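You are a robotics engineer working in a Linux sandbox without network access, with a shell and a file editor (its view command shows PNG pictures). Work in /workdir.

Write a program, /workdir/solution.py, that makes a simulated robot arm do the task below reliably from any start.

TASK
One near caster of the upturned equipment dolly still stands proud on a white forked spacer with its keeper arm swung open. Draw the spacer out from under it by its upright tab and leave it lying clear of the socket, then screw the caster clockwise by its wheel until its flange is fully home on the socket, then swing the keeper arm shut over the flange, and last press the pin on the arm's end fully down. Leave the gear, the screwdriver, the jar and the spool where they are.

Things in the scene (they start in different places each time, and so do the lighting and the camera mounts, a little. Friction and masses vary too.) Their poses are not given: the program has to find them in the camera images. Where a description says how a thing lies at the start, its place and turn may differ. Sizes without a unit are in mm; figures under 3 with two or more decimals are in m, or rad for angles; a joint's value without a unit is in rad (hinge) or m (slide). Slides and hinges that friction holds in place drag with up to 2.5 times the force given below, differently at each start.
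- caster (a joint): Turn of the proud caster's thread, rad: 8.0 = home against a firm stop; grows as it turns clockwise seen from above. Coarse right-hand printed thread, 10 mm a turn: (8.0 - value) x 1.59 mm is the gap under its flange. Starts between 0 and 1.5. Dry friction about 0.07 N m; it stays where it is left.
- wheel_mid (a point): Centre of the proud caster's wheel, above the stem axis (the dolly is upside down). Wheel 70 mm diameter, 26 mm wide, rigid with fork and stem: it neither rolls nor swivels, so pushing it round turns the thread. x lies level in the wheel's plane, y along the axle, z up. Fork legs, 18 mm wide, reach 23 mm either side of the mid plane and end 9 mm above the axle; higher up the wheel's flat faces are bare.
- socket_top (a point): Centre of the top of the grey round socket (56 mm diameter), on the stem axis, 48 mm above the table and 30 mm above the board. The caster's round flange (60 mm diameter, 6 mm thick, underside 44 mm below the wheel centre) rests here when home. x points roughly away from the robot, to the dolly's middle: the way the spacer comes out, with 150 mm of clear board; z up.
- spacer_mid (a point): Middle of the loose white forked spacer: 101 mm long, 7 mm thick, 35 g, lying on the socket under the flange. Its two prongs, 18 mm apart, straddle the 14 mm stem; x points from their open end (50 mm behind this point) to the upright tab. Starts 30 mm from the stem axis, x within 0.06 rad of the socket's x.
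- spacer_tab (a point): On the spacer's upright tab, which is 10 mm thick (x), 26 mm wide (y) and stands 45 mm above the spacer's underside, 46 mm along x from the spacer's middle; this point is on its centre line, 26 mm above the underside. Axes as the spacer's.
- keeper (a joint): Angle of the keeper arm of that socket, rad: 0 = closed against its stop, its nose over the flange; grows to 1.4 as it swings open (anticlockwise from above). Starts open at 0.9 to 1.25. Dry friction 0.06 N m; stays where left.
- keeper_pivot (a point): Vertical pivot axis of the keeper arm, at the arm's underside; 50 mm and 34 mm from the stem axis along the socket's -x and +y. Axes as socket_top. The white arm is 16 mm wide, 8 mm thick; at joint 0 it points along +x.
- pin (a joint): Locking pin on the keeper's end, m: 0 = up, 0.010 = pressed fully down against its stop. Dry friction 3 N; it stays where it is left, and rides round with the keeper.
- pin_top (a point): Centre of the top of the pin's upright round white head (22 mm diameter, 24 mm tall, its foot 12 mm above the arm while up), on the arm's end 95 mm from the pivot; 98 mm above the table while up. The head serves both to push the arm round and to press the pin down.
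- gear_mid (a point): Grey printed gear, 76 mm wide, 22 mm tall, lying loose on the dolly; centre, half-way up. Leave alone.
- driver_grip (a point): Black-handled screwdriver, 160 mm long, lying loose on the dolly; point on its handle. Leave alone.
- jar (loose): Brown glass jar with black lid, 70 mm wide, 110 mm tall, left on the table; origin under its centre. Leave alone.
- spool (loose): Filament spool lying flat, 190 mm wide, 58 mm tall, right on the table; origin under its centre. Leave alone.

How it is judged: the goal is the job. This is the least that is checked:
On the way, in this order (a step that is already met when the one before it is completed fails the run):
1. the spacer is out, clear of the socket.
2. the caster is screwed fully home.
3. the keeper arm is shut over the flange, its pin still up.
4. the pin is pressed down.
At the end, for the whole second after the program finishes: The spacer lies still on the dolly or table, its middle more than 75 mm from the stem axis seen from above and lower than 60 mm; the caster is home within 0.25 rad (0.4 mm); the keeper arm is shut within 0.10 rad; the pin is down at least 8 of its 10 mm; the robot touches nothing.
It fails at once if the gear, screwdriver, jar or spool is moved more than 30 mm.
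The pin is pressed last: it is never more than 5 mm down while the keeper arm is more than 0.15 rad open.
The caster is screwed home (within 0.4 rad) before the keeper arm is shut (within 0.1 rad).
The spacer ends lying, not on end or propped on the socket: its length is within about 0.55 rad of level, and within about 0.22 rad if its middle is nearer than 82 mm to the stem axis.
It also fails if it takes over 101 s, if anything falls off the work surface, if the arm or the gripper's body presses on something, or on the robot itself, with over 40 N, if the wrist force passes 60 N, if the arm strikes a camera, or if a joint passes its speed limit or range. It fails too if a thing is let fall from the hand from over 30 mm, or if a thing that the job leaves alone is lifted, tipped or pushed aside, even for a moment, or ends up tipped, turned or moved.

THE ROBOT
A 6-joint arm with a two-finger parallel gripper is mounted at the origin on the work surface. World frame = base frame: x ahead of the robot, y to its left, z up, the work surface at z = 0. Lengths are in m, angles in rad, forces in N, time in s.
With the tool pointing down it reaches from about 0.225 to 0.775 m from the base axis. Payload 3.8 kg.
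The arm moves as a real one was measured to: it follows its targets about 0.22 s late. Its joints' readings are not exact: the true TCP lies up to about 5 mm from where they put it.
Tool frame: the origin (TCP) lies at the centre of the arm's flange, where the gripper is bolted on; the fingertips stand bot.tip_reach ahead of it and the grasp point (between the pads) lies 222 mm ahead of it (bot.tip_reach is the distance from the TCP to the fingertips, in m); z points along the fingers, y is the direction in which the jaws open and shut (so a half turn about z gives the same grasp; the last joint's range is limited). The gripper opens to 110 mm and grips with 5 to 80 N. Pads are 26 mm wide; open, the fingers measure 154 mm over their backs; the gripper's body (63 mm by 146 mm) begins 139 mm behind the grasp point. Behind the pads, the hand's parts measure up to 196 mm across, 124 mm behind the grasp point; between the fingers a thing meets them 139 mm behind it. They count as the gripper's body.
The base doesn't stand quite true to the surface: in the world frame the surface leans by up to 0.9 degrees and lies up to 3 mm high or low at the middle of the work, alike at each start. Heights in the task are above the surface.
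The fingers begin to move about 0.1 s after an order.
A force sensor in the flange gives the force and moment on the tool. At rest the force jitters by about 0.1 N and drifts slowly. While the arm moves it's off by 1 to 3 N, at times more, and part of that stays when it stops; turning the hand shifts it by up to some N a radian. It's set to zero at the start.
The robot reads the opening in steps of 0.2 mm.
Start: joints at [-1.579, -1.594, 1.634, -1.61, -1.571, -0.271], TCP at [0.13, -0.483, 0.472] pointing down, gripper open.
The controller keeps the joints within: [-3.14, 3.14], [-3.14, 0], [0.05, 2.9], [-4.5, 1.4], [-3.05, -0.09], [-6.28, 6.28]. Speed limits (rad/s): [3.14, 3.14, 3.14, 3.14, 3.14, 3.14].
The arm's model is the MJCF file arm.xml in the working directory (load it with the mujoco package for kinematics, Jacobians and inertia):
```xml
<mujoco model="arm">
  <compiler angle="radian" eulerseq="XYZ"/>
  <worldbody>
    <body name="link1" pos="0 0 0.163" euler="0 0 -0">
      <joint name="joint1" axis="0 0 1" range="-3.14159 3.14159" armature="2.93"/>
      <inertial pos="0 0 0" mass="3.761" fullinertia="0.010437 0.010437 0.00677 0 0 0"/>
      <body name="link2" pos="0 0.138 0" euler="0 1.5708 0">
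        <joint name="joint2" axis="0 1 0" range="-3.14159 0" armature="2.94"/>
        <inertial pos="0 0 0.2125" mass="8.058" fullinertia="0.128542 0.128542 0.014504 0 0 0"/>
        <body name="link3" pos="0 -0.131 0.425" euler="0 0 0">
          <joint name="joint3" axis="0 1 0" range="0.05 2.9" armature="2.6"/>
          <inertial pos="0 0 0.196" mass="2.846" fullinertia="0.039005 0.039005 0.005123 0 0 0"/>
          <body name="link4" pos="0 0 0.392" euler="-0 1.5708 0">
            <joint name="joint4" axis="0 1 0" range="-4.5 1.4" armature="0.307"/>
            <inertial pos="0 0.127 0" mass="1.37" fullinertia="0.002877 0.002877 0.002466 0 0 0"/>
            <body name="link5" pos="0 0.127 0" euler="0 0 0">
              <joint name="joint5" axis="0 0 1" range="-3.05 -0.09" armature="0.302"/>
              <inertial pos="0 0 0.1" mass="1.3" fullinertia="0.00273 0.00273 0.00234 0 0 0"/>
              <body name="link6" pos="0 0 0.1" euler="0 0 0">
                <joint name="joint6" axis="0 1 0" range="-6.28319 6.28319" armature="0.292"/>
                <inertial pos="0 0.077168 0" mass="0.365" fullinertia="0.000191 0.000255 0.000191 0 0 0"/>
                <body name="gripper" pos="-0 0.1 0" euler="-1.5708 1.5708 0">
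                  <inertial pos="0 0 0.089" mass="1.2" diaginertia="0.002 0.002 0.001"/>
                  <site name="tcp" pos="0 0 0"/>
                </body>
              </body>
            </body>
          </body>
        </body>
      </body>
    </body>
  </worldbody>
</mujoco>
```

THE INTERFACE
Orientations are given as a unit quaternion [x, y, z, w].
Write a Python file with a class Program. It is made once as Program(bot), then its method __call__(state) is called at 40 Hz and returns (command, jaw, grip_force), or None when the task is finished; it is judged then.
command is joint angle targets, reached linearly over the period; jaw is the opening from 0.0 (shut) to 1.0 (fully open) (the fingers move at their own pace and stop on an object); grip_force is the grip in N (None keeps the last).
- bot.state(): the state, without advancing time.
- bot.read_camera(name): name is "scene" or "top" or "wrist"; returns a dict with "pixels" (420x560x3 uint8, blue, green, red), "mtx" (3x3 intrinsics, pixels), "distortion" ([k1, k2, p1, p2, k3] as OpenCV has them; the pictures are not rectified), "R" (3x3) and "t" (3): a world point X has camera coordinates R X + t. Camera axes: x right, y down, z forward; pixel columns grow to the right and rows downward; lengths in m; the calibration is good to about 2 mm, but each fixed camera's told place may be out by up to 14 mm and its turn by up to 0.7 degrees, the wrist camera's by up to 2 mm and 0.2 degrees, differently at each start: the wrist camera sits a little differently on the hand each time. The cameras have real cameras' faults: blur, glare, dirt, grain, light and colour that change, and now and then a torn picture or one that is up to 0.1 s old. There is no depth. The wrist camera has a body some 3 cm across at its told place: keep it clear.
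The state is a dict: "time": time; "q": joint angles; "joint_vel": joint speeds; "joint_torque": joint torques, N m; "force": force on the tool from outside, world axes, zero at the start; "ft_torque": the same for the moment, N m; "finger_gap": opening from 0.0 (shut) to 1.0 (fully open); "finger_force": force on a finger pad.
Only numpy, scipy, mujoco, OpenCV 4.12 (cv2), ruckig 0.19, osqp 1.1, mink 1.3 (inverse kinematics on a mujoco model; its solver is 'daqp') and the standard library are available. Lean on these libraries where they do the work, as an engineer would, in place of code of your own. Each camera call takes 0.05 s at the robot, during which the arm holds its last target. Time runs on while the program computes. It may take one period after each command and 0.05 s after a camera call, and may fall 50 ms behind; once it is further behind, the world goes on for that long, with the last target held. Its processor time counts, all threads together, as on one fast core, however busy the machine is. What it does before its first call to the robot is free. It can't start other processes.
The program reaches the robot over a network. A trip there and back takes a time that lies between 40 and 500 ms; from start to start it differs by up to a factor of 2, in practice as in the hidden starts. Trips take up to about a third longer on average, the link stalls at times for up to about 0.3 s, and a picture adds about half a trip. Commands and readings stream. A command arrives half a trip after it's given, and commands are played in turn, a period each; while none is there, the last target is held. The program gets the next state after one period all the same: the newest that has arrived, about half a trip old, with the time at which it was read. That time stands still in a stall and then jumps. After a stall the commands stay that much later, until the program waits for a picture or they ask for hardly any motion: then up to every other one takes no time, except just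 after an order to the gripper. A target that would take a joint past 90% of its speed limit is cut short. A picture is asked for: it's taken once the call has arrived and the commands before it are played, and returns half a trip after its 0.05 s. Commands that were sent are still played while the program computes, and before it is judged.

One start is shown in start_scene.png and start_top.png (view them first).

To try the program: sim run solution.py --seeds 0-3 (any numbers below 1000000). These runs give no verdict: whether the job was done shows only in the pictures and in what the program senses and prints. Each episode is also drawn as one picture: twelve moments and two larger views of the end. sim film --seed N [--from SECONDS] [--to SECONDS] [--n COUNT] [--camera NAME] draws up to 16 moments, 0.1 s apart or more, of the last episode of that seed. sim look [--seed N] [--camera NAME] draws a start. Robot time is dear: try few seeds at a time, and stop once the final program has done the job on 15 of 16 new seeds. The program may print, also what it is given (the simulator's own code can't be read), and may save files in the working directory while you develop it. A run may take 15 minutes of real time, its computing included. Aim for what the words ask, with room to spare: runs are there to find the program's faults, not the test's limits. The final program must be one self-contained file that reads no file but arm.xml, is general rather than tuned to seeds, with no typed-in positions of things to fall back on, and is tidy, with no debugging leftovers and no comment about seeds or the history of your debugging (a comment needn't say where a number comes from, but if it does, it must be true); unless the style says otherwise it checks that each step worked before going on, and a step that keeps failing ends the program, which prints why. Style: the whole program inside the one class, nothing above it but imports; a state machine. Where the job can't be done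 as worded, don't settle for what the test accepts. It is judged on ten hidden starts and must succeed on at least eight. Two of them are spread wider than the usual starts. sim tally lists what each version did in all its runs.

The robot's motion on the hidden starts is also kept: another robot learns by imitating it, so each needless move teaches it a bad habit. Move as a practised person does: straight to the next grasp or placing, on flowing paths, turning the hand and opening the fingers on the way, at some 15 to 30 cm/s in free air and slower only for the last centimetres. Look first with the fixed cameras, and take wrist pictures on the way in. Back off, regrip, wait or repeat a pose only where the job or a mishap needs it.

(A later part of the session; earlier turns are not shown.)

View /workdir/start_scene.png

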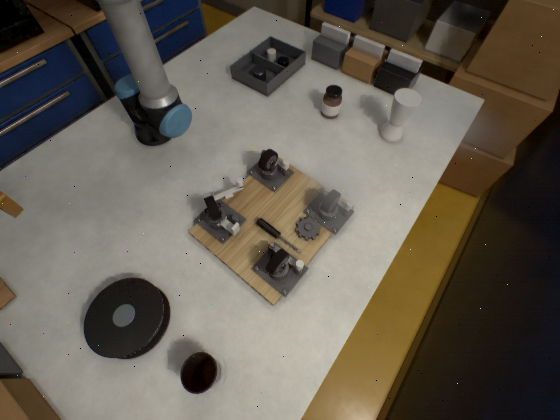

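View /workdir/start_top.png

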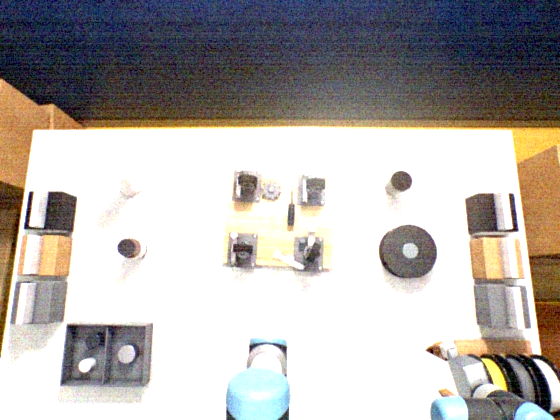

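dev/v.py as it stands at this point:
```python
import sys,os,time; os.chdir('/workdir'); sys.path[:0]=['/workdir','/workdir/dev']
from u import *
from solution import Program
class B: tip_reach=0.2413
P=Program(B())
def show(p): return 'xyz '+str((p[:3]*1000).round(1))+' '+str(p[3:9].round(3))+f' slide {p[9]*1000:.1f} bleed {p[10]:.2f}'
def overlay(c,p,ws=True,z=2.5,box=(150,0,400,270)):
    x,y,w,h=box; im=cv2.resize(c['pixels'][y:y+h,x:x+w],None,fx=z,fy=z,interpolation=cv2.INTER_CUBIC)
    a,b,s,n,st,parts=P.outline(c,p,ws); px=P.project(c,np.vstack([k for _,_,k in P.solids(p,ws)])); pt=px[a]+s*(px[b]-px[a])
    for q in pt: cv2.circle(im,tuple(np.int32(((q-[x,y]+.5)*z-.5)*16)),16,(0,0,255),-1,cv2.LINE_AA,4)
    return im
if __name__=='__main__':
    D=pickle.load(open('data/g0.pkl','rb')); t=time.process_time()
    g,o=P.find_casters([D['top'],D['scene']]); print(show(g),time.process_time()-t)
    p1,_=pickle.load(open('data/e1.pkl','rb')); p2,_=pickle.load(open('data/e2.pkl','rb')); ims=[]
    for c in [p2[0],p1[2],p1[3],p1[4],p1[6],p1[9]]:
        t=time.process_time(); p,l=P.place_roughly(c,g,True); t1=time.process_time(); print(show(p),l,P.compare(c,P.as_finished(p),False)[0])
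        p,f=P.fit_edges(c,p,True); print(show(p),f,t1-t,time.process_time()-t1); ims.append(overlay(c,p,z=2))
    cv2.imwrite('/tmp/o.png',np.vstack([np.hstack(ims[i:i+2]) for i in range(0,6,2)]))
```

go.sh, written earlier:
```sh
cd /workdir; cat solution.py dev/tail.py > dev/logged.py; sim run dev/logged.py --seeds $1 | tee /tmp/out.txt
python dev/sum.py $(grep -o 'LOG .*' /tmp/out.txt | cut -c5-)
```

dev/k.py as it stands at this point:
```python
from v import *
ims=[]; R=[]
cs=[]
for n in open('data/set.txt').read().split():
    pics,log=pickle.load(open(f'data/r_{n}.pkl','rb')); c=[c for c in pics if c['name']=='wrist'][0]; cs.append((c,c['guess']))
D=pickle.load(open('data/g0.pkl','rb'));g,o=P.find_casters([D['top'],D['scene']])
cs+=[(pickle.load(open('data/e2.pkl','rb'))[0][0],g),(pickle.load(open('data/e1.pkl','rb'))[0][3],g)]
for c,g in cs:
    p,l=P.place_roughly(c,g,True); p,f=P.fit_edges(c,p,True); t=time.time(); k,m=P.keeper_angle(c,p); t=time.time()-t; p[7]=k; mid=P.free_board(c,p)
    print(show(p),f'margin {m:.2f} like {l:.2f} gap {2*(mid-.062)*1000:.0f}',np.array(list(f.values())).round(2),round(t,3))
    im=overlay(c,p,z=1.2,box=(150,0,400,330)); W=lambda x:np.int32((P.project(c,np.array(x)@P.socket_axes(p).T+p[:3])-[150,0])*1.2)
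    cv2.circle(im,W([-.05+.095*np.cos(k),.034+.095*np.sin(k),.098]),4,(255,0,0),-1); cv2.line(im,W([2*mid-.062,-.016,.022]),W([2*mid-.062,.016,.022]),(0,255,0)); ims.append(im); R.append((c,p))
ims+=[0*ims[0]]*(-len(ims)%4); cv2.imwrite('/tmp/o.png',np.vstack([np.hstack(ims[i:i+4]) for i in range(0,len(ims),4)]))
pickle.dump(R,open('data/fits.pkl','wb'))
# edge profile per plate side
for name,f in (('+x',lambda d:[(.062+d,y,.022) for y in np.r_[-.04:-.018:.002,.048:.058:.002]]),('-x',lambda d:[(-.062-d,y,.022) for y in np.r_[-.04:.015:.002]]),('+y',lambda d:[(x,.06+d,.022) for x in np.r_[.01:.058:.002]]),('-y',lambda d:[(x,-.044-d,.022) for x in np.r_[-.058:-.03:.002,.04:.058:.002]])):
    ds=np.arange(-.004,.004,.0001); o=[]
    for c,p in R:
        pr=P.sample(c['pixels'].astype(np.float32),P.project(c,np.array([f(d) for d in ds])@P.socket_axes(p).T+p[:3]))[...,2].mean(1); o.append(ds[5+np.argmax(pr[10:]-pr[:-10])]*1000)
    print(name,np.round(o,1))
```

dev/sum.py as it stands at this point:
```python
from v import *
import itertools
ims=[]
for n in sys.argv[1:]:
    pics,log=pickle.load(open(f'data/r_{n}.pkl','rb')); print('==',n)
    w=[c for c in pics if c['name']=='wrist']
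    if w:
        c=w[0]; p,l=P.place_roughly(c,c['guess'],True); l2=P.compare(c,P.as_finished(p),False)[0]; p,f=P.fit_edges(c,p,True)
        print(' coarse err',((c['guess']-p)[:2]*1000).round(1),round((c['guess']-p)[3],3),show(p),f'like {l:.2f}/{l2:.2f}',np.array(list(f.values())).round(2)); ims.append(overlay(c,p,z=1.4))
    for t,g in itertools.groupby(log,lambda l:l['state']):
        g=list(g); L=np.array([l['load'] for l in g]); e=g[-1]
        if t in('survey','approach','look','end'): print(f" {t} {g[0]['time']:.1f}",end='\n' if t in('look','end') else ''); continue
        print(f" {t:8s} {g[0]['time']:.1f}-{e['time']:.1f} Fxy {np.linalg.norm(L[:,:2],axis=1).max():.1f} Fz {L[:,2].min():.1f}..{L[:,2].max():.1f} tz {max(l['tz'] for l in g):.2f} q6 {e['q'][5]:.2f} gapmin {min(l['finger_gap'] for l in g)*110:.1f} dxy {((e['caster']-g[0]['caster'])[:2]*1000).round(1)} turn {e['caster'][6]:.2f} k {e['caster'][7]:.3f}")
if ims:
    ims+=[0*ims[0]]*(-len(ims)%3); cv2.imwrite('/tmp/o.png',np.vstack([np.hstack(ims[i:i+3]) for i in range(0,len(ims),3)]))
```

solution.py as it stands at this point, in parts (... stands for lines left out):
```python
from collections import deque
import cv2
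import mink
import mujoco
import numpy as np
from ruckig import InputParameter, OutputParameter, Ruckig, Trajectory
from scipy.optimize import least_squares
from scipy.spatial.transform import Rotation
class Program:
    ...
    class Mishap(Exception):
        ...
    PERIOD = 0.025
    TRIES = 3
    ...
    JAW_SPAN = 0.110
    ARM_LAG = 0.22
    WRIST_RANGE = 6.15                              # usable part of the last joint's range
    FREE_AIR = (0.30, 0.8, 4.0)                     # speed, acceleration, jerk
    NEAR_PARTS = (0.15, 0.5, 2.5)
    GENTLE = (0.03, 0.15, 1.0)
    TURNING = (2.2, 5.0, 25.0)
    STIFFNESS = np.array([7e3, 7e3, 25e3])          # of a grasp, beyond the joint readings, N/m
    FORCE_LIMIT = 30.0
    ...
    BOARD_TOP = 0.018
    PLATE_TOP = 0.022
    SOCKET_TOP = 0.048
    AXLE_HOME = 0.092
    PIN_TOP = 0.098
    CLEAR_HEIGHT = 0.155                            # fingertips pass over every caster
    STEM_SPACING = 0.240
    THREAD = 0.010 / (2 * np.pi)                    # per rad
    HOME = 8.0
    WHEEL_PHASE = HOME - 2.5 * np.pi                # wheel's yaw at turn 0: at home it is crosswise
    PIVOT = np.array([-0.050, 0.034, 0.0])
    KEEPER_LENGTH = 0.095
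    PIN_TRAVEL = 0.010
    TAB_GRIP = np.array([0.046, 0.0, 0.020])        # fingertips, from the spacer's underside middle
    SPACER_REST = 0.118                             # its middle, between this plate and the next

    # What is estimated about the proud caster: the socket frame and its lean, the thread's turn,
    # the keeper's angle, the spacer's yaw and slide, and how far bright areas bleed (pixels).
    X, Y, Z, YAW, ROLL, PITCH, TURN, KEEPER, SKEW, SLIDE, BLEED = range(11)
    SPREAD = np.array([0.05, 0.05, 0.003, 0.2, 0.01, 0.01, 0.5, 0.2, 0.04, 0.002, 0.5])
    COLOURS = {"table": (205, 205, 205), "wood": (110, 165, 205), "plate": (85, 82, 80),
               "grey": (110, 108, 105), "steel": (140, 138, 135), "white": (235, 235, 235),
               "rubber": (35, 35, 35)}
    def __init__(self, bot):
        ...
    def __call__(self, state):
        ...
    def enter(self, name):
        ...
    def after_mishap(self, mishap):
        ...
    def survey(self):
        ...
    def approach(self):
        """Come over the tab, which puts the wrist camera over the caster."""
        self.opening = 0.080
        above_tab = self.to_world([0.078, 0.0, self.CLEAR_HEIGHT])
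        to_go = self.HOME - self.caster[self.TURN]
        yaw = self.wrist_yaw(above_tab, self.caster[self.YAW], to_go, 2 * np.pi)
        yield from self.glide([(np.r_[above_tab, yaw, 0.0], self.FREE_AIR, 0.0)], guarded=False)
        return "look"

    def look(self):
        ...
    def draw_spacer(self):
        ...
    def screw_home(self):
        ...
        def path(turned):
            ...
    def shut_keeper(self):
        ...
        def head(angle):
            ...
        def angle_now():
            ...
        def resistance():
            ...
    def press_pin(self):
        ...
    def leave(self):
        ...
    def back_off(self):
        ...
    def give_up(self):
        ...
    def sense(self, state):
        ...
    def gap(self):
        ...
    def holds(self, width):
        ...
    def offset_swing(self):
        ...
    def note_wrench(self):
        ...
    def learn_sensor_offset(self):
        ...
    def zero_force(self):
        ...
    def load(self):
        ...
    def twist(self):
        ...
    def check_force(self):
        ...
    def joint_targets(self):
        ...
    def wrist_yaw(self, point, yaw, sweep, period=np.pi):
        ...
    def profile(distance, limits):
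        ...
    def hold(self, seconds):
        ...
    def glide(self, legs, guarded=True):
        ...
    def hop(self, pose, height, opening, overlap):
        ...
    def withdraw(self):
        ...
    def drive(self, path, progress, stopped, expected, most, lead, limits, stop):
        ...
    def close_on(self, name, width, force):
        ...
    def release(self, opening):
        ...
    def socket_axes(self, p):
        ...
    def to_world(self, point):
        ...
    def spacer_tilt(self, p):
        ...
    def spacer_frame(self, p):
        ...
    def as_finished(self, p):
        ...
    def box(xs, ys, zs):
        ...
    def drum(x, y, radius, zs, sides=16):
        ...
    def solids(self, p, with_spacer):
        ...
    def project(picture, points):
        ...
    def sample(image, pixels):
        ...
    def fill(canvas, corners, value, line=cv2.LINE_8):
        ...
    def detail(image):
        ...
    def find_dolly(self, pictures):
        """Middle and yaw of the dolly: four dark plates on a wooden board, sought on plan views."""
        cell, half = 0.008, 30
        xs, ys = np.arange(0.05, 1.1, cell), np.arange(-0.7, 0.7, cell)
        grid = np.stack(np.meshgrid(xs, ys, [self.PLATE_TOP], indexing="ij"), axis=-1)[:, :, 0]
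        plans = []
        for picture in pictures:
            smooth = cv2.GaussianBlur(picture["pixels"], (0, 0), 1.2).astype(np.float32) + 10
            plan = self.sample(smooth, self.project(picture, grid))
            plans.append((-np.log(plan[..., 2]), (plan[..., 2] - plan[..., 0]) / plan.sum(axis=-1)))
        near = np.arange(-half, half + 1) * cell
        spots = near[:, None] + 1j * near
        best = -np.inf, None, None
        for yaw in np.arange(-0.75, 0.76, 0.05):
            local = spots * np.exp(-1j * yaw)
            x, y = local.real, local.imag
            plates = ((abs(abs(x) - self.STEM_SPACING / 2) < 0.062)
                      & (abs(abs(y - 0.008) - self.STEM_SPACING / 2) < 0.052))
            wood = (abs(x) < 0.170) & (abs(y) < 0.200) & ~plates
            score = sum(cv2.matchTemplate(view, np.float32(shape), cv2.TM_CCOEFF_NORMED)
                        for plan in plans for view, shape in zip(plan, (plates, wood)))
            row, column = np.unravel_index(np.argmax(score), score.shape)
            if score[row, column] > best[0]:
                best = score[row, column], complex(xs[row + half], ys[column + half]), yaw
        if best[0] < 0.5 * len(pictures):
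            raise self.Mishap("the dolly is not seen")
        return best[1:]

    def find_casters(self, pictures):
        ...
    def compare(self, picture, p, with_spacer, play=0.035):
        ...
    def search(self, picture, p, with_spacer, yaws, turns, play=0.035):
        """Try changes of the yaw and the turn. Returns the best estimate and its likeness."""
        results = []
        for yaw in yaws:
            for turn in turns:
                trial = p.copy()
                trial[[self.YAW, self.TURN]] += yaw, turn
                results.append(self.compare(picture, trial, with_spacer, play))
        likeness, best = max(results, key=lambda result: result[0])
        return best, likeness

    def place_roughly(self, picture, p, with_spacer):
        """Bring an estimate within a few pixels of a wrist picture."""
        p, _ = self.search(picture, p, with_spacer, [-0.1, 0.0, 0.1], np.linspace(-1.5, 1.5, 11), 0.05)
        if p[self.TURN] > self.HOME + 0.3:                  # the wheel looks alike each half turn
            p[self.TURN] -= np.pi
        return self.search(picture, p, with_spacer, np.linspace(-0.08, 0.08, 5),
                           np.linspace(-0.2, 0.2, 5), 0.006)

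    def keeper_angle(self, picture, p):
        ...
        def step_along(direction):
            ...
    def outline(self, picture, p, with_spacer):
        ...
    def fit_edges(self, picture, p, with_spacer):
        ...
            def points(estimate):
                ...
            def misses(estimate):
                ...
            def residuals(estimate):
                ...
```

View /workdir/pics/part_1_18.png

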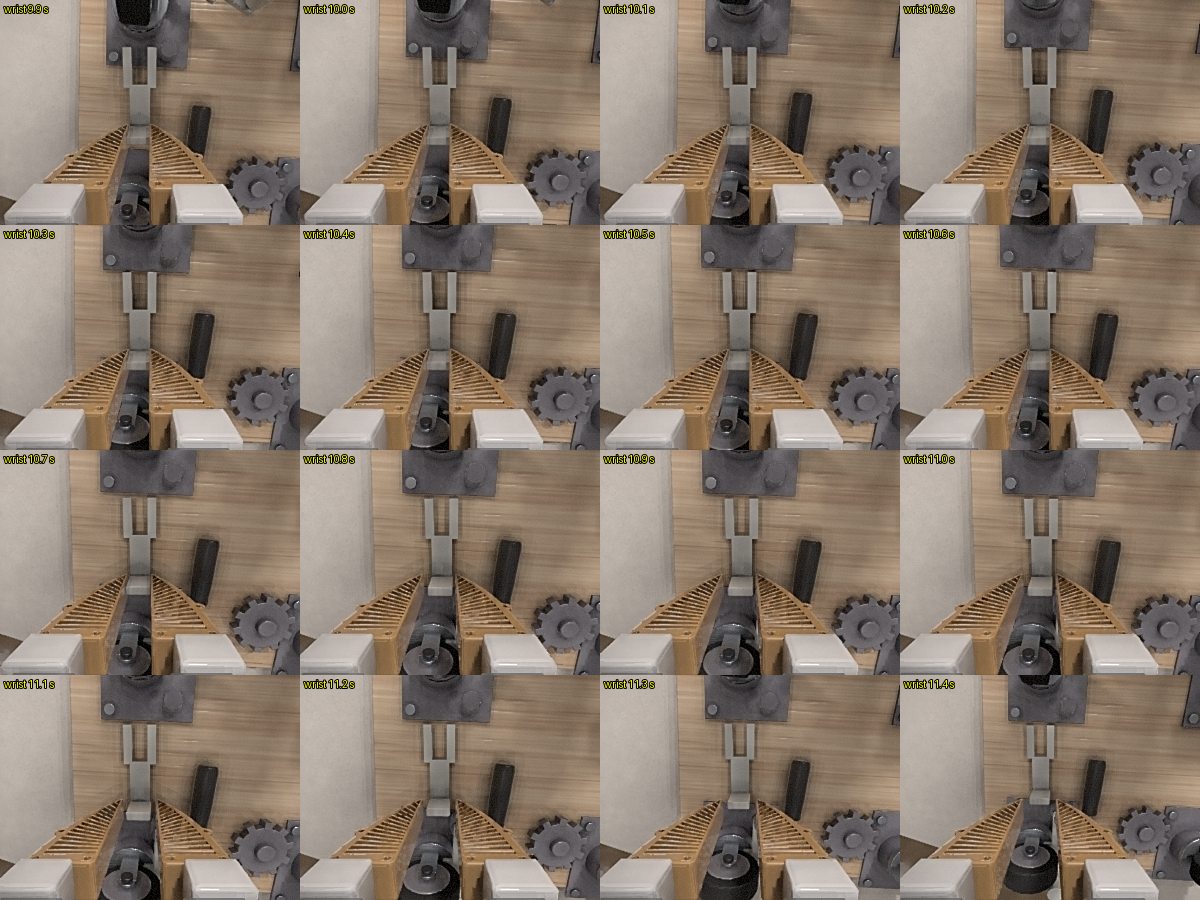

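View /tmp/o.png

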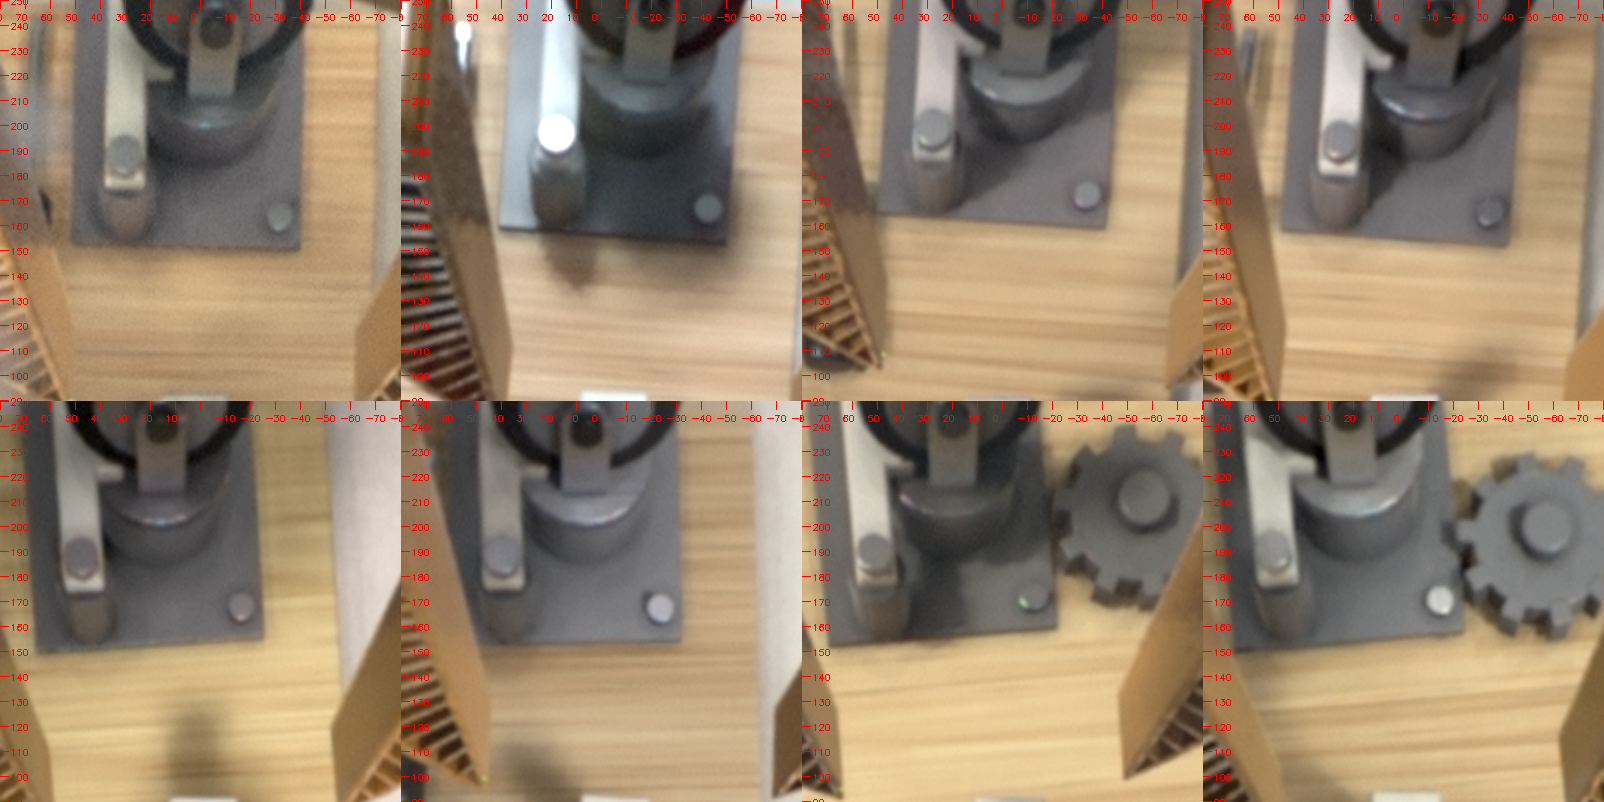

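```bash
cd /workdir; python - <<'E'
s=open('solution.py').read()
def rep(a,b):
    global s
    assert s.count(a)==1,(a,s.count(a)); s=s.replace(a,b)
rep('''    TAB_GRIP = np.array([0.046, 0.0, 0.020])        # fingertips, from the spacer's underside middle
    SPACER_REST = 0.118                             # its middle, between this plate and the next
''','''    SPACER_REST = 0.116                             # its middle, between this plate and the next
    # Fingertips, from the middle of the spacer's underside. The tab is taken with the pads' front
    # edge, so that the fingers stay clear of the far caster's keeper post when it is laid down.
    TAB_GRIP = np.array([0.039, 0.0, 0.023])
''')
rep('''        p, _ = self.search(picture, p, with_spacer, [-0.1, 0.0, 0.1], np.linspace(-1.5, 1.5, 11), 0.05)
''','''        turns = 0.3 * (np.arange(-3, 4) if with_spacer else np.arange(-5, 6))
        p, _ = self.search(picture, p, with_spacer, [-0.1, 0.0, 0.1], turns, 0.05)
''')
rep("self.to_world([0.078, 0.0, self.CLEAR_HEIGHT])","self.to_world([0.072, 0.0, self.CLEAR_HEIGHT])")
open('solution.py','w').write(s)
E
bash dev/go.sh 18,7,8; cat solution.py | sed -n 1,330p
```

```text
seed 18: ran (23.2 s, 0.34 s of it while the program computed)
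  peaks (forces smoothed over 0.04 s; joint_speed as a share of its limit): {'wrist_N': 17.18, 'joint_speed': 0.7}
  printed:
    Done: spacer out, caster home, keeper shut, pin down.
    LOG 1a74c3
seed 7: ran (23.35 s, 0.35 s of it while the program computed)
  peaks (forces smoothed over 0.04 s; joint_speed as a share of its limit): {'wrist_N': 16.47, 'joint_speed': 0.7}
  printed:
    Done: spacer out, caster home, keeper shut, pin down.
    LOG c20212
seed 8: ran (23.3 s, 0.33 s of it while the program computed)
  peaks (forces smoothed over 0.04 s; joint_speed as a share of its limit): {'wrist_N': 17.06, 'joint_speed': 0.7}
  printed:
    Done: spacer out, caster home, keeper shut, pin down.
    LOG b5199c
seed 7 drawn, picture: /workdir/pics/film_28_7.png
seed 8 drawn, picture: /workdir/pics/film_28_8.png
seed 18 drawn, picture: /workdir/pics/film_28_18.png
3 run
== 1a74c3
 coarse err [-9.4 -2.3] -0.017 xyz [644.3 -15.8   0.2] [0.317 0.004 0.    0.201 1.07  0.04 ] slide -0.4 bleed -0.20 like 0.76/0.17 [0.9  0.99 0.85]
 survey 0.0 approach 0.5 look 3.6
 spacer   4.5-8.2 Fxy 1.3 Fz -1.2..4.9 tz 0.02 q6 -3.62 gapmin 23.9 dxy [0. 0.] turn 0.20 k 1.045
 screw    8.3-15.6 Fxy 10.3 Fz -2.1..5.6 tz 0.66 q6 4.23 gapmin 23.9 dxy [-1.5 -1. ] turn 8.00 k 1.045
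 keeper   15.6-19.1 Fxy 6.6 Fz -1.2..1.4 tz 0.83 q6 5.33 gapmin 22.0 dxy [0. 0.] turn 8.00 k 1.045
 pin      19.1-20.7 Fxy 8.9 Fz -0.3..12.0 tz 0.13 q6 5.34 gapmin 19.0 dxy [0. 0.] turn 8.00 k 0.000
 leave    20.7-21.7 Fxy 6.6 Fz -2.0..16.0 tz 0.11 q6 5.34 gapmin 19.0 dxy [0. 0.] turn 8.00 k 0.000
 end 21.8
== c20212
 coarse err [-19.9  -1.9] -0.095 xyz [616.1 -44.   -0.4] [ 0.045  0.007  0.001  0.775  1.07  -0.045] slide 0.1 bleed -0.06 like 0.70/0.32 [0.96 0.84 0.54]
 survey 0.0 approach 0.6 look 3.5
 spacer   4.4-8.4 Fxy 1.5 Fz -1.1..4.8 tz 0.01 q6 -3.37 gapmin 23.9 dxy [0. 0.] turn 0.78 k 1.070
 screw    8.5-15.6 Fxy 8.2 Fz -2.7..6.2 tz 0.65 q6 4.44 gapmin 23.9 dxy [-0.9  0.5] turn 8.00 k 1.070
 keeper   15.6-19.3 Fxy 7.0 Fz -1.6..0.9 tz 0.71 q6 5.54 gapmin 22.0 dxy [0. 0.] turn 8.00 k 1.070
 pin      19.3-20.8 Fxy 9.3 Fz -0.8..11.6 tz 0.04 q6 5.56 gapmin 19.0 dxy [0. 0.] turn 8.00 k 0.000
 leave    20.8-21.9 Fxy 6.5 Fz -3.0..15.4 tz 0.04 q6 5.56 gapmin 19.0 dxy [0. 0.] turn 8.00 k 0.000
 end 21.9
== b5199c
 coarse err [ 0.7 -3.1] -0.005 xyz [471.5 -94.8  -1.7] [ 0.055  0.004  0.001  0.271  1.07  -0.046] slide -0.2 bleed -0.22 like 0.69/0.23 [0.88 1.   1.  ]
 survey 0.0 approach 0.7 look 3.4
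 spacer   4.3-8.3 Fxy 1.8 Fz -0.9..4.8 tz 0.04 q6 -3.51 gapmin 23.9 dxy [0. 0.] turn 0.27 k 1.050
 screw    8.3-15.6 Fxy 8.9 Fz -2.3..6.6 tz 0.79 q6 4.23 gapmin 23.9 dxy [-1.2  0. ] turn 8.00 k 1.050
 keeper   15.7-19.2 Fxy 6.7 Fz -2.2..1.3 tz 0.89 q6 5.37 gapmin 22.0 dxy [0. 0.] turn 8.00 k 1.050
 pin      19.3-20.8 Fxy 8.7 Fz -1.3..12.0 tz 0.15 q6 5.38 gapmin 19.2 dxy [0. 0.] turn 8.00 k 0.000
 leave    20.8-21.8 Fxy 6.7 Fz -2.9..15.2 tz 0.14 q6 5.38 gapmin 19.2 dxy [0. 0.] turn 8.00 k 0.000
 end 21.8
from collections import deque

import cv2
import mink
import mujoco
import numpy as np
from ruckig import InputParameter, OutputParameter, Ruckig, Trajectory
from scipy.optimize import least_squares
from scipy.spatial.transform import Rotation


class Program:
    """Draws the spacer, screws the caster home, shuts the keeper and presses its pin.

    A state machine. Each state is a generator that yields once a control period and returns
    the name of the next state. A failed check raises Mishap: the hand backs off, looks again
    and repeats the step, and a step that keeps failing ends the program.

    A hand pose is [x, y, z, yaw, pitch] of the point between the fingertips. The socket frame
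    has the socket's axes and its origin on the stem axis at table height. Units: m, rad, N, s.
    """

    class Mishap(Exception):
        """A step did not do what it should."""

    PERIOD = 0.025
    TRIES = 3

    # The robot.
    JAW_SPAN = 0.110
    ARM_LAG = 0.22
    WRIST_RANGE = 6.15                              # usable part of the last joint's range
    FREE_AIR = (0.30, 0.8, 4.0)                     # speed, acceleration, jerk
    NEAR_PARTS = (0.15, 0.5, 2.5)
    GENTLE = (0.03, 0.15, 1.0)
    TURNING = (2.2, 5.0, 25.0)
    STIFFNESS = np.array([7e3, 7e3, 25e3])          # of a grasp, beyond the joint readings, N/m
    FORCE_LIMIT = 30.0

    # The dolly, as heights above the table and places in the socket frame.
    BOARD_TOP = 0.018
    PLATE_TOP = 0.022
    SOCKET_TOP = 0.048
    AXLE_HOME = 0.092
    PIN_TOP = 0.098
    CLEAR_HEIGHT = 0.155                            # fingertips pass over every caster
    STEM_SPACING = 0.240
    THREAD = 0.010 / (2 * np.pi)                    # per rad
    HOME = 8.0
    WHEEL_PHASE = HOME - 2.5 * np.pi                # wheel's yaw at turn 0: at home it is crosswise
    PIVOT = np.array([-0.050, 0.034, 0.0])
    KEEPER_LENGTH = 0.095
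    PIN_TRAVEL = 0.010
    SPACER_REST = 0.116                             # its middle, between this plate and the next
    # Fingertips, from the middle of the spacer's underside. The tab is taken with the pads' front
    # edge, so that the fingers stay clear of the far caster's keeper post when it is laid down.
    TAB_GRIP = np.array([0.039, 0.0, 0.023])

    # What is estimated about the proud caster: the socket frame and its lean, the thread's turn,
    # the keeper's angle, the spacer's yaw and slide, and how far bright areas bleed (pixels).
    X, Y, Z, YAW, ROLL, PITCH, TURN, KEEPER, SKEW, SLIDE, BLEED = range(11)
    SPREAD = np.array([0.05, 0.05, 0.003, 0.2, 0.01, 0.01, 0.5, 0.2, 0.04, 0.002, 0.5])
    COLOURS = {"table": (205, 205, 205), "wood": (110, 165, 205), "plate": (85, 82, 80),
               "grey": (110, 108, 105), "steel": (140, 138, 135), "white": (235, 235, 235),
               "rubber": (35, 35, 35)}

    def __init__(self, bot):
        self.bot = bot
        cv2.setNumThreads(1)
        model = mujoco.MjModel.from_xml_path("arm.xml")
        self.commanded = mink.Configuration(model)
        self.measured = mink.Configuration(model)
        self.ik_task = mink.FrameTask("tcp", "site", position_cost=1.0, orientation_cost=0.5)
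        self.ik_limits = [mink.ConfigurationLimit(model)]

        self.goal = None                    # commanded hand pose
        self.opening = self.JAW_SPAN
        self.grip = 20.0
        self.sensor_offset = 0j             # level force offset that turns with the hand
        self.wrenches = deque(maxlen=15)    # latest readings: force, and moment about the vertical
        self.wrench_zero = np.zeros(4)
        self.caster = None                  # estimate of the proud caster
        self.other_caster = None            # where the other near caster is
        self.pin_depth = 0.0

        self.states = {"survey": self.survey, "approach": self.approach, "look": self.look,
                       "spacer": self.draw_spacer, "screw": self.screw_home,
                       "keeper": self.shut_keeper, "pin": self.press_pin,
                       "leave": self.leave, "back off": self.back_off, "give up": self.give_up}
        self.job = "spacer"                 # first step of the job that is still to do
        self.failures = dict.fromkeys(self.states, 0)
        self.enter("survey")

    # ---------------------------------------------------------------- state machine

    def __call__(self, state):
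        self.sense(state)
        while self.state != "end":
            try:
                next(self.running)
                return self.joint_targets(), self.opening / self.JAW_SPAN, self.grip
            except StopIteration as finished:
                self.enter(finished.value)
            except self.Mishap as mishap:
                self.enter(self.after_mishap(mishap))
        return None

    def enter(self, name):
        self.state = name
        self.running = self.states[name]() if name != "end" else None

    def after_mishap(self, mishap):
        self.failures[self.state] += 1
        if self.failures[self.state] >= self.TRIES:
            print(f"Giving up: '{self.state}' failed {self.TRIES} times: {mishap}.")
            return "give up"
        print(f"'{self.state}' failed at {self.now['time']:.1f} s: {mishap}. Trying again.")
        return {"survey": "survey", "look": "approach"}.get(self.state, "back off")

    # ---------------------------------------------------------------- states

    def survey(self):
        """Find the dolly with the fixed cameras and tell which near caster is the proud one."""
        pictures = [self.bot.read_camera(name) for name in ("top", "scene")]
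        self.caster, self.other_caster = self.find_casters(pictures)
        yield
        return "approach"

    def approach(self):
        """Come over the tab, which puts the wrist camera over the caster."""
        self.opening = 0.080
        above_tab = self.to_world([0.072, 0.0, self.CLEAR_HEIGHT])
        to_go = self.HOME - self.caster[self.TURN]
        yaw = self.wrist_yaw(above_tab, self.caster[self.YAW], to_go, 2 * np.pi)
        yield from self.glide([(np.r_[above_tab, yaw, 0.0], self.FREE_AIR, 0.0)], guarded=False)
        return "look"

    def look(self):
        """Measure the caster, keeper and spacer in a wrist picture."""
        yield from self.hold(self.ARM_LAG + 0.1)
        picture = self.bot.read_camera("wrist")
        with_spacer = self.job == "spacer"
        estimate, likeness = self.place_roughly(picture, self.caster, with_spacer)
        if with_spacer and self.compare(picture, self.as_finished(estimate), False)[0] > likeness:
            self.caster, self.other_caster = self.other_caster, self.caster
            raise self.Mishap("this caster is not the proud one")
        if likeness < 0.4:
            raise self.Mishap("the caster is not seen")
        self.caster[:2] = estimate[:2]
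        estimate, found = self.fit_edges(picture, estimate, with_spacer)
        if min(found.values()) < 0.3:
            raise self.Mishap(f"the {min(found, key=found.get)} is not seen clearly")
        estimate[self.KEEPER], margin = self.keeper_angle(picture, estimate)
        if margin < 0.08:
            raise self.Mishap("the keeper is not seen clearly")
        self.caster = estimate
        yield
        self.learn_sensor_offset()
        return self.job

    def draw_spacer(self):
        """Pinch the tab, slide the fork off the stem, level it and lay it on the board."""
        turn, origin = self.spacer_frame(self.caster)
        tilt = self.spacer_tilt(self.caster)
        tab = self.to_world(origin + turn @ self.TAB_GRIP)
        yaw = self.wrist_yaw(tab, self.caster[self.YAW] + self.caster[self.SKEW], 0.0, 2 * np.pi)
        grasp = np.r_[tab, yaw, tilt]
        self.opening = 0.050
        yield from self.glide([(grasp, self.NEAR_PARTS, 0.0)])
        yield from self.close_on("tab", 0.026, 15.0)

        rest = Rotation.from_euler("z", self.caster[self.SKEW]).apply(
            self.TAB_GRIP + [self.SPACER_REST, 0.0, self.BOARD_TOP])
        laid = np.r_[self.to_world(rest), yaw, 0.0]
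        # Sloping by half the tilt keeps the prongs off both the flange and the socket's rim.
        drawn = np.r_[laid[:2], tab[2] - tilt / 2 * np.linalg.norm(laid[:2] - tab[:2]), yaw, tilt]
        yield from self.glide([(drawn, self.NEAR_PARTS, 0.0),
                               (laid + [0, 0, 0.001, 0, 0], self.NEAR_PARTS, 0.3)])
        yield from self.drive(
            path=lambda s: laid + [0, 0, 0.001 - s, 0, 0],
            progress=lambda: laid[2] + 0.001 - self.hand[2],
            stopped=lambda: self.load()[2] > 3.0 and self.hand[2] < laid[2] + 0.006,
            expected=0.001, most=0.008, lead=0.0012, limits=self.GENTLE, stop="the board")
        if not self.holds(0.026):
            raise self.Mishap("the spacer slipped out of the fingers")
        self.job = "screw"
        yield from self.release(0.038)
        return "screw"

    def screw_home(self):
        """Take the wheel by its bare faces and turn it, in one sweep, until it meets its stop."""
        start = self.caster[self.TURN]
        to_go = self.HOME - start
        point = self.to_world([0.0, 0.0, self.AXLE_HOME + to_go * self.THREAD + 0.015])
        yaw = self.wrist_yaw(point, self.caster[self.YAW] + self.WHEEL_PHASE - start, to_go + 0.5)
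        yield from self.hop(np.r_[point, yaw, 0.0], self.CLEAR_HEIGHT, 0.060, 0.6)
        yield from self.close_on("wheel", 0.026, 30.0)

        # The force-free place of the hand is the stem axis plus an offset that turns with the
        # wheel. Both are fitted as it turns (as complex numbers), so the link's delay is harmless.
        normal, moment = 20.0 * np.eye(2, dtype=complex), np.zeros(2, complex)
        axis, offset, rise = 0j, 0j, 0.0

        def path(turned):
            nonlocal axis, offset, rise
            free = self.hand[:3] + self.load() / self.STIFFNESS - point
            row = np.array([1.0, np.exp(1j * self.hand[3])])
            normal[:] += np.outer(row.conj(), row)
            moment[:] += row.conj() * complex(*free[:2])
            axis, offset = np.linalg.solve(normal, moment)
            rise += 0.05 * (free[2] + (yaw - self.hand[3]) * self.THREAD - rise)
            self.caster[self.TURN] = min(start + turned, self.HOME)
            level = axis + offset * np.exp(1j * (yaw - turned))
            shift = np.clip([level.real, level.imag, rise], -0.006, 0.006)
            return np.r_[point + shift - [0.0, 0.0, turned * self.THREAD], yaw - turned, 0.0]

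        turned = yield from self.drive(
            path=path, progress=lambda: yaw - self.hand[3],
            stopped=lambda: self.twist() > 0.55,
            expected=to_go + 0.07, most=to_go + 0.5, lead=0.07, limits=self.TURNING,
            stop="the thread's stop")
        if turned < to_go - 0.2 or not self.holds(0.026):
            raise self.Mishap(f"the caster stuck {to_go - turned:.2f} rad short of home")
        self.caster[:2] += [axis.real, axis.imag]
        self.job = "keeper"
        yield from self.release(0.056)
        return "keeper"

    def shut_keeper(self):
        """Cage the pin's head between the pads, so that it stays up, and swing it to the stop."""
        start = self.caster[self.KEEPER]
        height = self.PIN_TOP - self.pin_depth - 0.017
        pivot = self.to_world(self.PIVOT + [0.0, 0.0, height])

        def head(angle):
            reach = self.KEEPER_LENGTH * np.array([np.cos(angle), np.sin(angle), 0.0])
            return self.to_world(self.PIVOT + reach + [0.0, 0.0, height])

        def angle_now():
            away = complex(*(self.hand[:2] - pivot[:2]))
            return np.angle(away * np.exp(-1j * self.caster[self.YAW]))

        def resistance():
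            across = self.caster[self.YAW] + angle_now() + np.pi / 2
            return self.load()[:2] @ [np.cos(across), np.sin(across)]

        # With the jaws askew to the swing, the hand hardly has to turn on its way from the wheel.
        yaw = self.wrist_yaw(head(0.0), self.caster[self.YAW] + start + 0.5, start + 0.05)
        yield from self.hop(np.r_[head(start), yaw, 0.0], self.AXLE_HOME + 0.047, 0.056, 0.45)
        self.zero_force()
        yield from self.hold(0.1)
        self.opening, self.grip = 0.022, 5.0
        yield from self.hold(0.1)
        swung = yield from self.drive(
            path=lambda s: np.r_[head(start - s), yaw - s, 0.0],
            progress=lambda: start - angle_now(),
            stopped=lambda: resistance() > (5.5 if angle_now() < 0.08 else 15.0),
            expected=start + 0.03, most=start + 0.1, lead=0.02,
            limits=np.divide(self.NEAR_PARTS, self.KEEPER_LENGTH), stop="the keeper's stop")
        self.caster[self.KEEPER] = max(start - swung, 0.0)
        if start - swung > 0.05:
            raise self.Mishap(f"the keeper stuck {start - swung:.2f} rad open")
        return "pin"

    def press_pin(self):
        """Squeeze the head where it stands and press it down to its stop."""
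        top = self.goal.copy()
        top[:2] = self.hand[:2] + 1.5 * self.load()[:2] / self.STIFFNESS[:2]
        yield from self.glide([(top, self.NEAR_PARTS, 0.0)])
        self.opening, self.grip = 0.0, 25.0
        to_go = self.PIN_TRAVEL - self.pin_depth
        pressed = yield from self.drive(
            path=lambda s: top - [0, 0, s, 0, 0], progress=lambda: top[2] - self.hand[2],
            stopped=lambda: self.load()[2] > 12.0, expected=to_go + 0.002, most=to_go + 0.007,
            lead=0.002, limits=self.GENTLE, stop="the pin's stop")
        if not self.holds(0.022):
            raise self.Mishap("the pin's head is not between the fingers")
        self.pin_depth += pressed
        if self.pin_depth < self.PIN_TRAVEL - 0.001:
            raise self.Mishap(f"the pin stuck after {1000 * self.pin_depth:.1f} mm")
        return "leave"

    def leave(self):
        yield from self.withdraw()
        print("Done: spacer out, caster home, keeper shut, pin down.")
        return "end"

    def back_off(self):
        yield from self.withdraw()
        return "approach"

    def give_up(self):
        if self.caster is not None:
            yield from self.withdraw()
        return "end"

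    # ---------------------------------------------------------------- sensing

    def sense(self, state):
        self.now = state
        q = np.asarray(state["q"])
        self.measured.update(q)
        tool = self.measured.get_transform_frame_to_world("tcp", "site")
        axes = tool.rotation().as_matrix()
        yaw, pitch, _ = Rotation.from_matrix(axes).as_euler("ZYX")
        yaw += 2 * np.pi * np.round((q[0] - q[5] + np.pi - yaw) / (2 * np.pi))
        self.hand = np.r_[tool.translation() + self.bot.tip_reach * axes[:, 2], yaw, pitch]
        if self.goal is None:
            self.goal, self.start_yaw = self.hand.copy(), yaw
            self.commanded.update(q)
        self.note_wrench()

    def gap(self):
        return self.now["finger_gap"] * self.JAW_SPAN

    def holds(self, width):
        return self.now["finger_force"] > 3.0 and abs(self.gap() - width) < 0.006

    def offset_swing(self):
        return np.exp(1j * self.hand[3]) - np.exp(1j * self.start_yaw)

    def note_wrench(self):
        offset = self.sensor_offset * self.offset_swing()
        self.wrenches.append(np.r_[self.now["force"], self.now["ft_torque"][2]]
                             - [offset.real, offset.imag, 0.0, 0.0])

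    def learn_sensor_offset(self):
        """The force sensor was zeroed with the hand turned otherwise: at rest, that shows."""
        self.sensor_offset = complex(*self.now["force"][:2]) / self.offset_swing()
        self.wrenches.clear()
```

```bash
cd /workdir/dev; python - <<'E'
from v import *
src=open('solution.py').read()
names=open('data/set.txt').read().split(); fits=pickle.load(open('data/fits.pkl','rb'))
for n,(c,t) in zip(names,fits):
    pics,_=pickle.load(open(f'data/r_{n}.pkl','rb')); o=[]
    for d in (0,1.57,-1.57):
        ns={}; exec(src.replace('np.arange(-0.75, 0.76, 0.05)',f'np.arange(-0.2,0.21,0.05)+{t[3]+d}').replace('return best[1:]','return best').replace('best[0] < 0.5','best[0] < -5'),ns)
        o.append(ns['Program'](B()).find_dolly(pics[:2])[0])
    print(n,np.round(o,2))
E
```

```text
37d5c5 [3.15 2.44 2.44]
767d2d [2.95 2.33 2.34]
ce6a13 [3.04 2.4  2.39]
c20212 [2.58 2.04 2.3 ]
b5199c [2.99 2.42 2.41]
b1329a [2.73 2.13 2.11]
337b28 [2.77 2.07 2.32]
6e2f6e [2.94 2.43 2.42]
2115a5 [3.05 2.49 2.53]
b60f38 [2.89 2.35 2.35]
89a48f [3.01 2.4  2.4 ]
c20cb4 [3.05 2.53 2.53]
bd133c [2.68 2.33 2.32]
f8a00e [2.51 1.85 2.01]
20803b [2.37 1.91 1.91]
```

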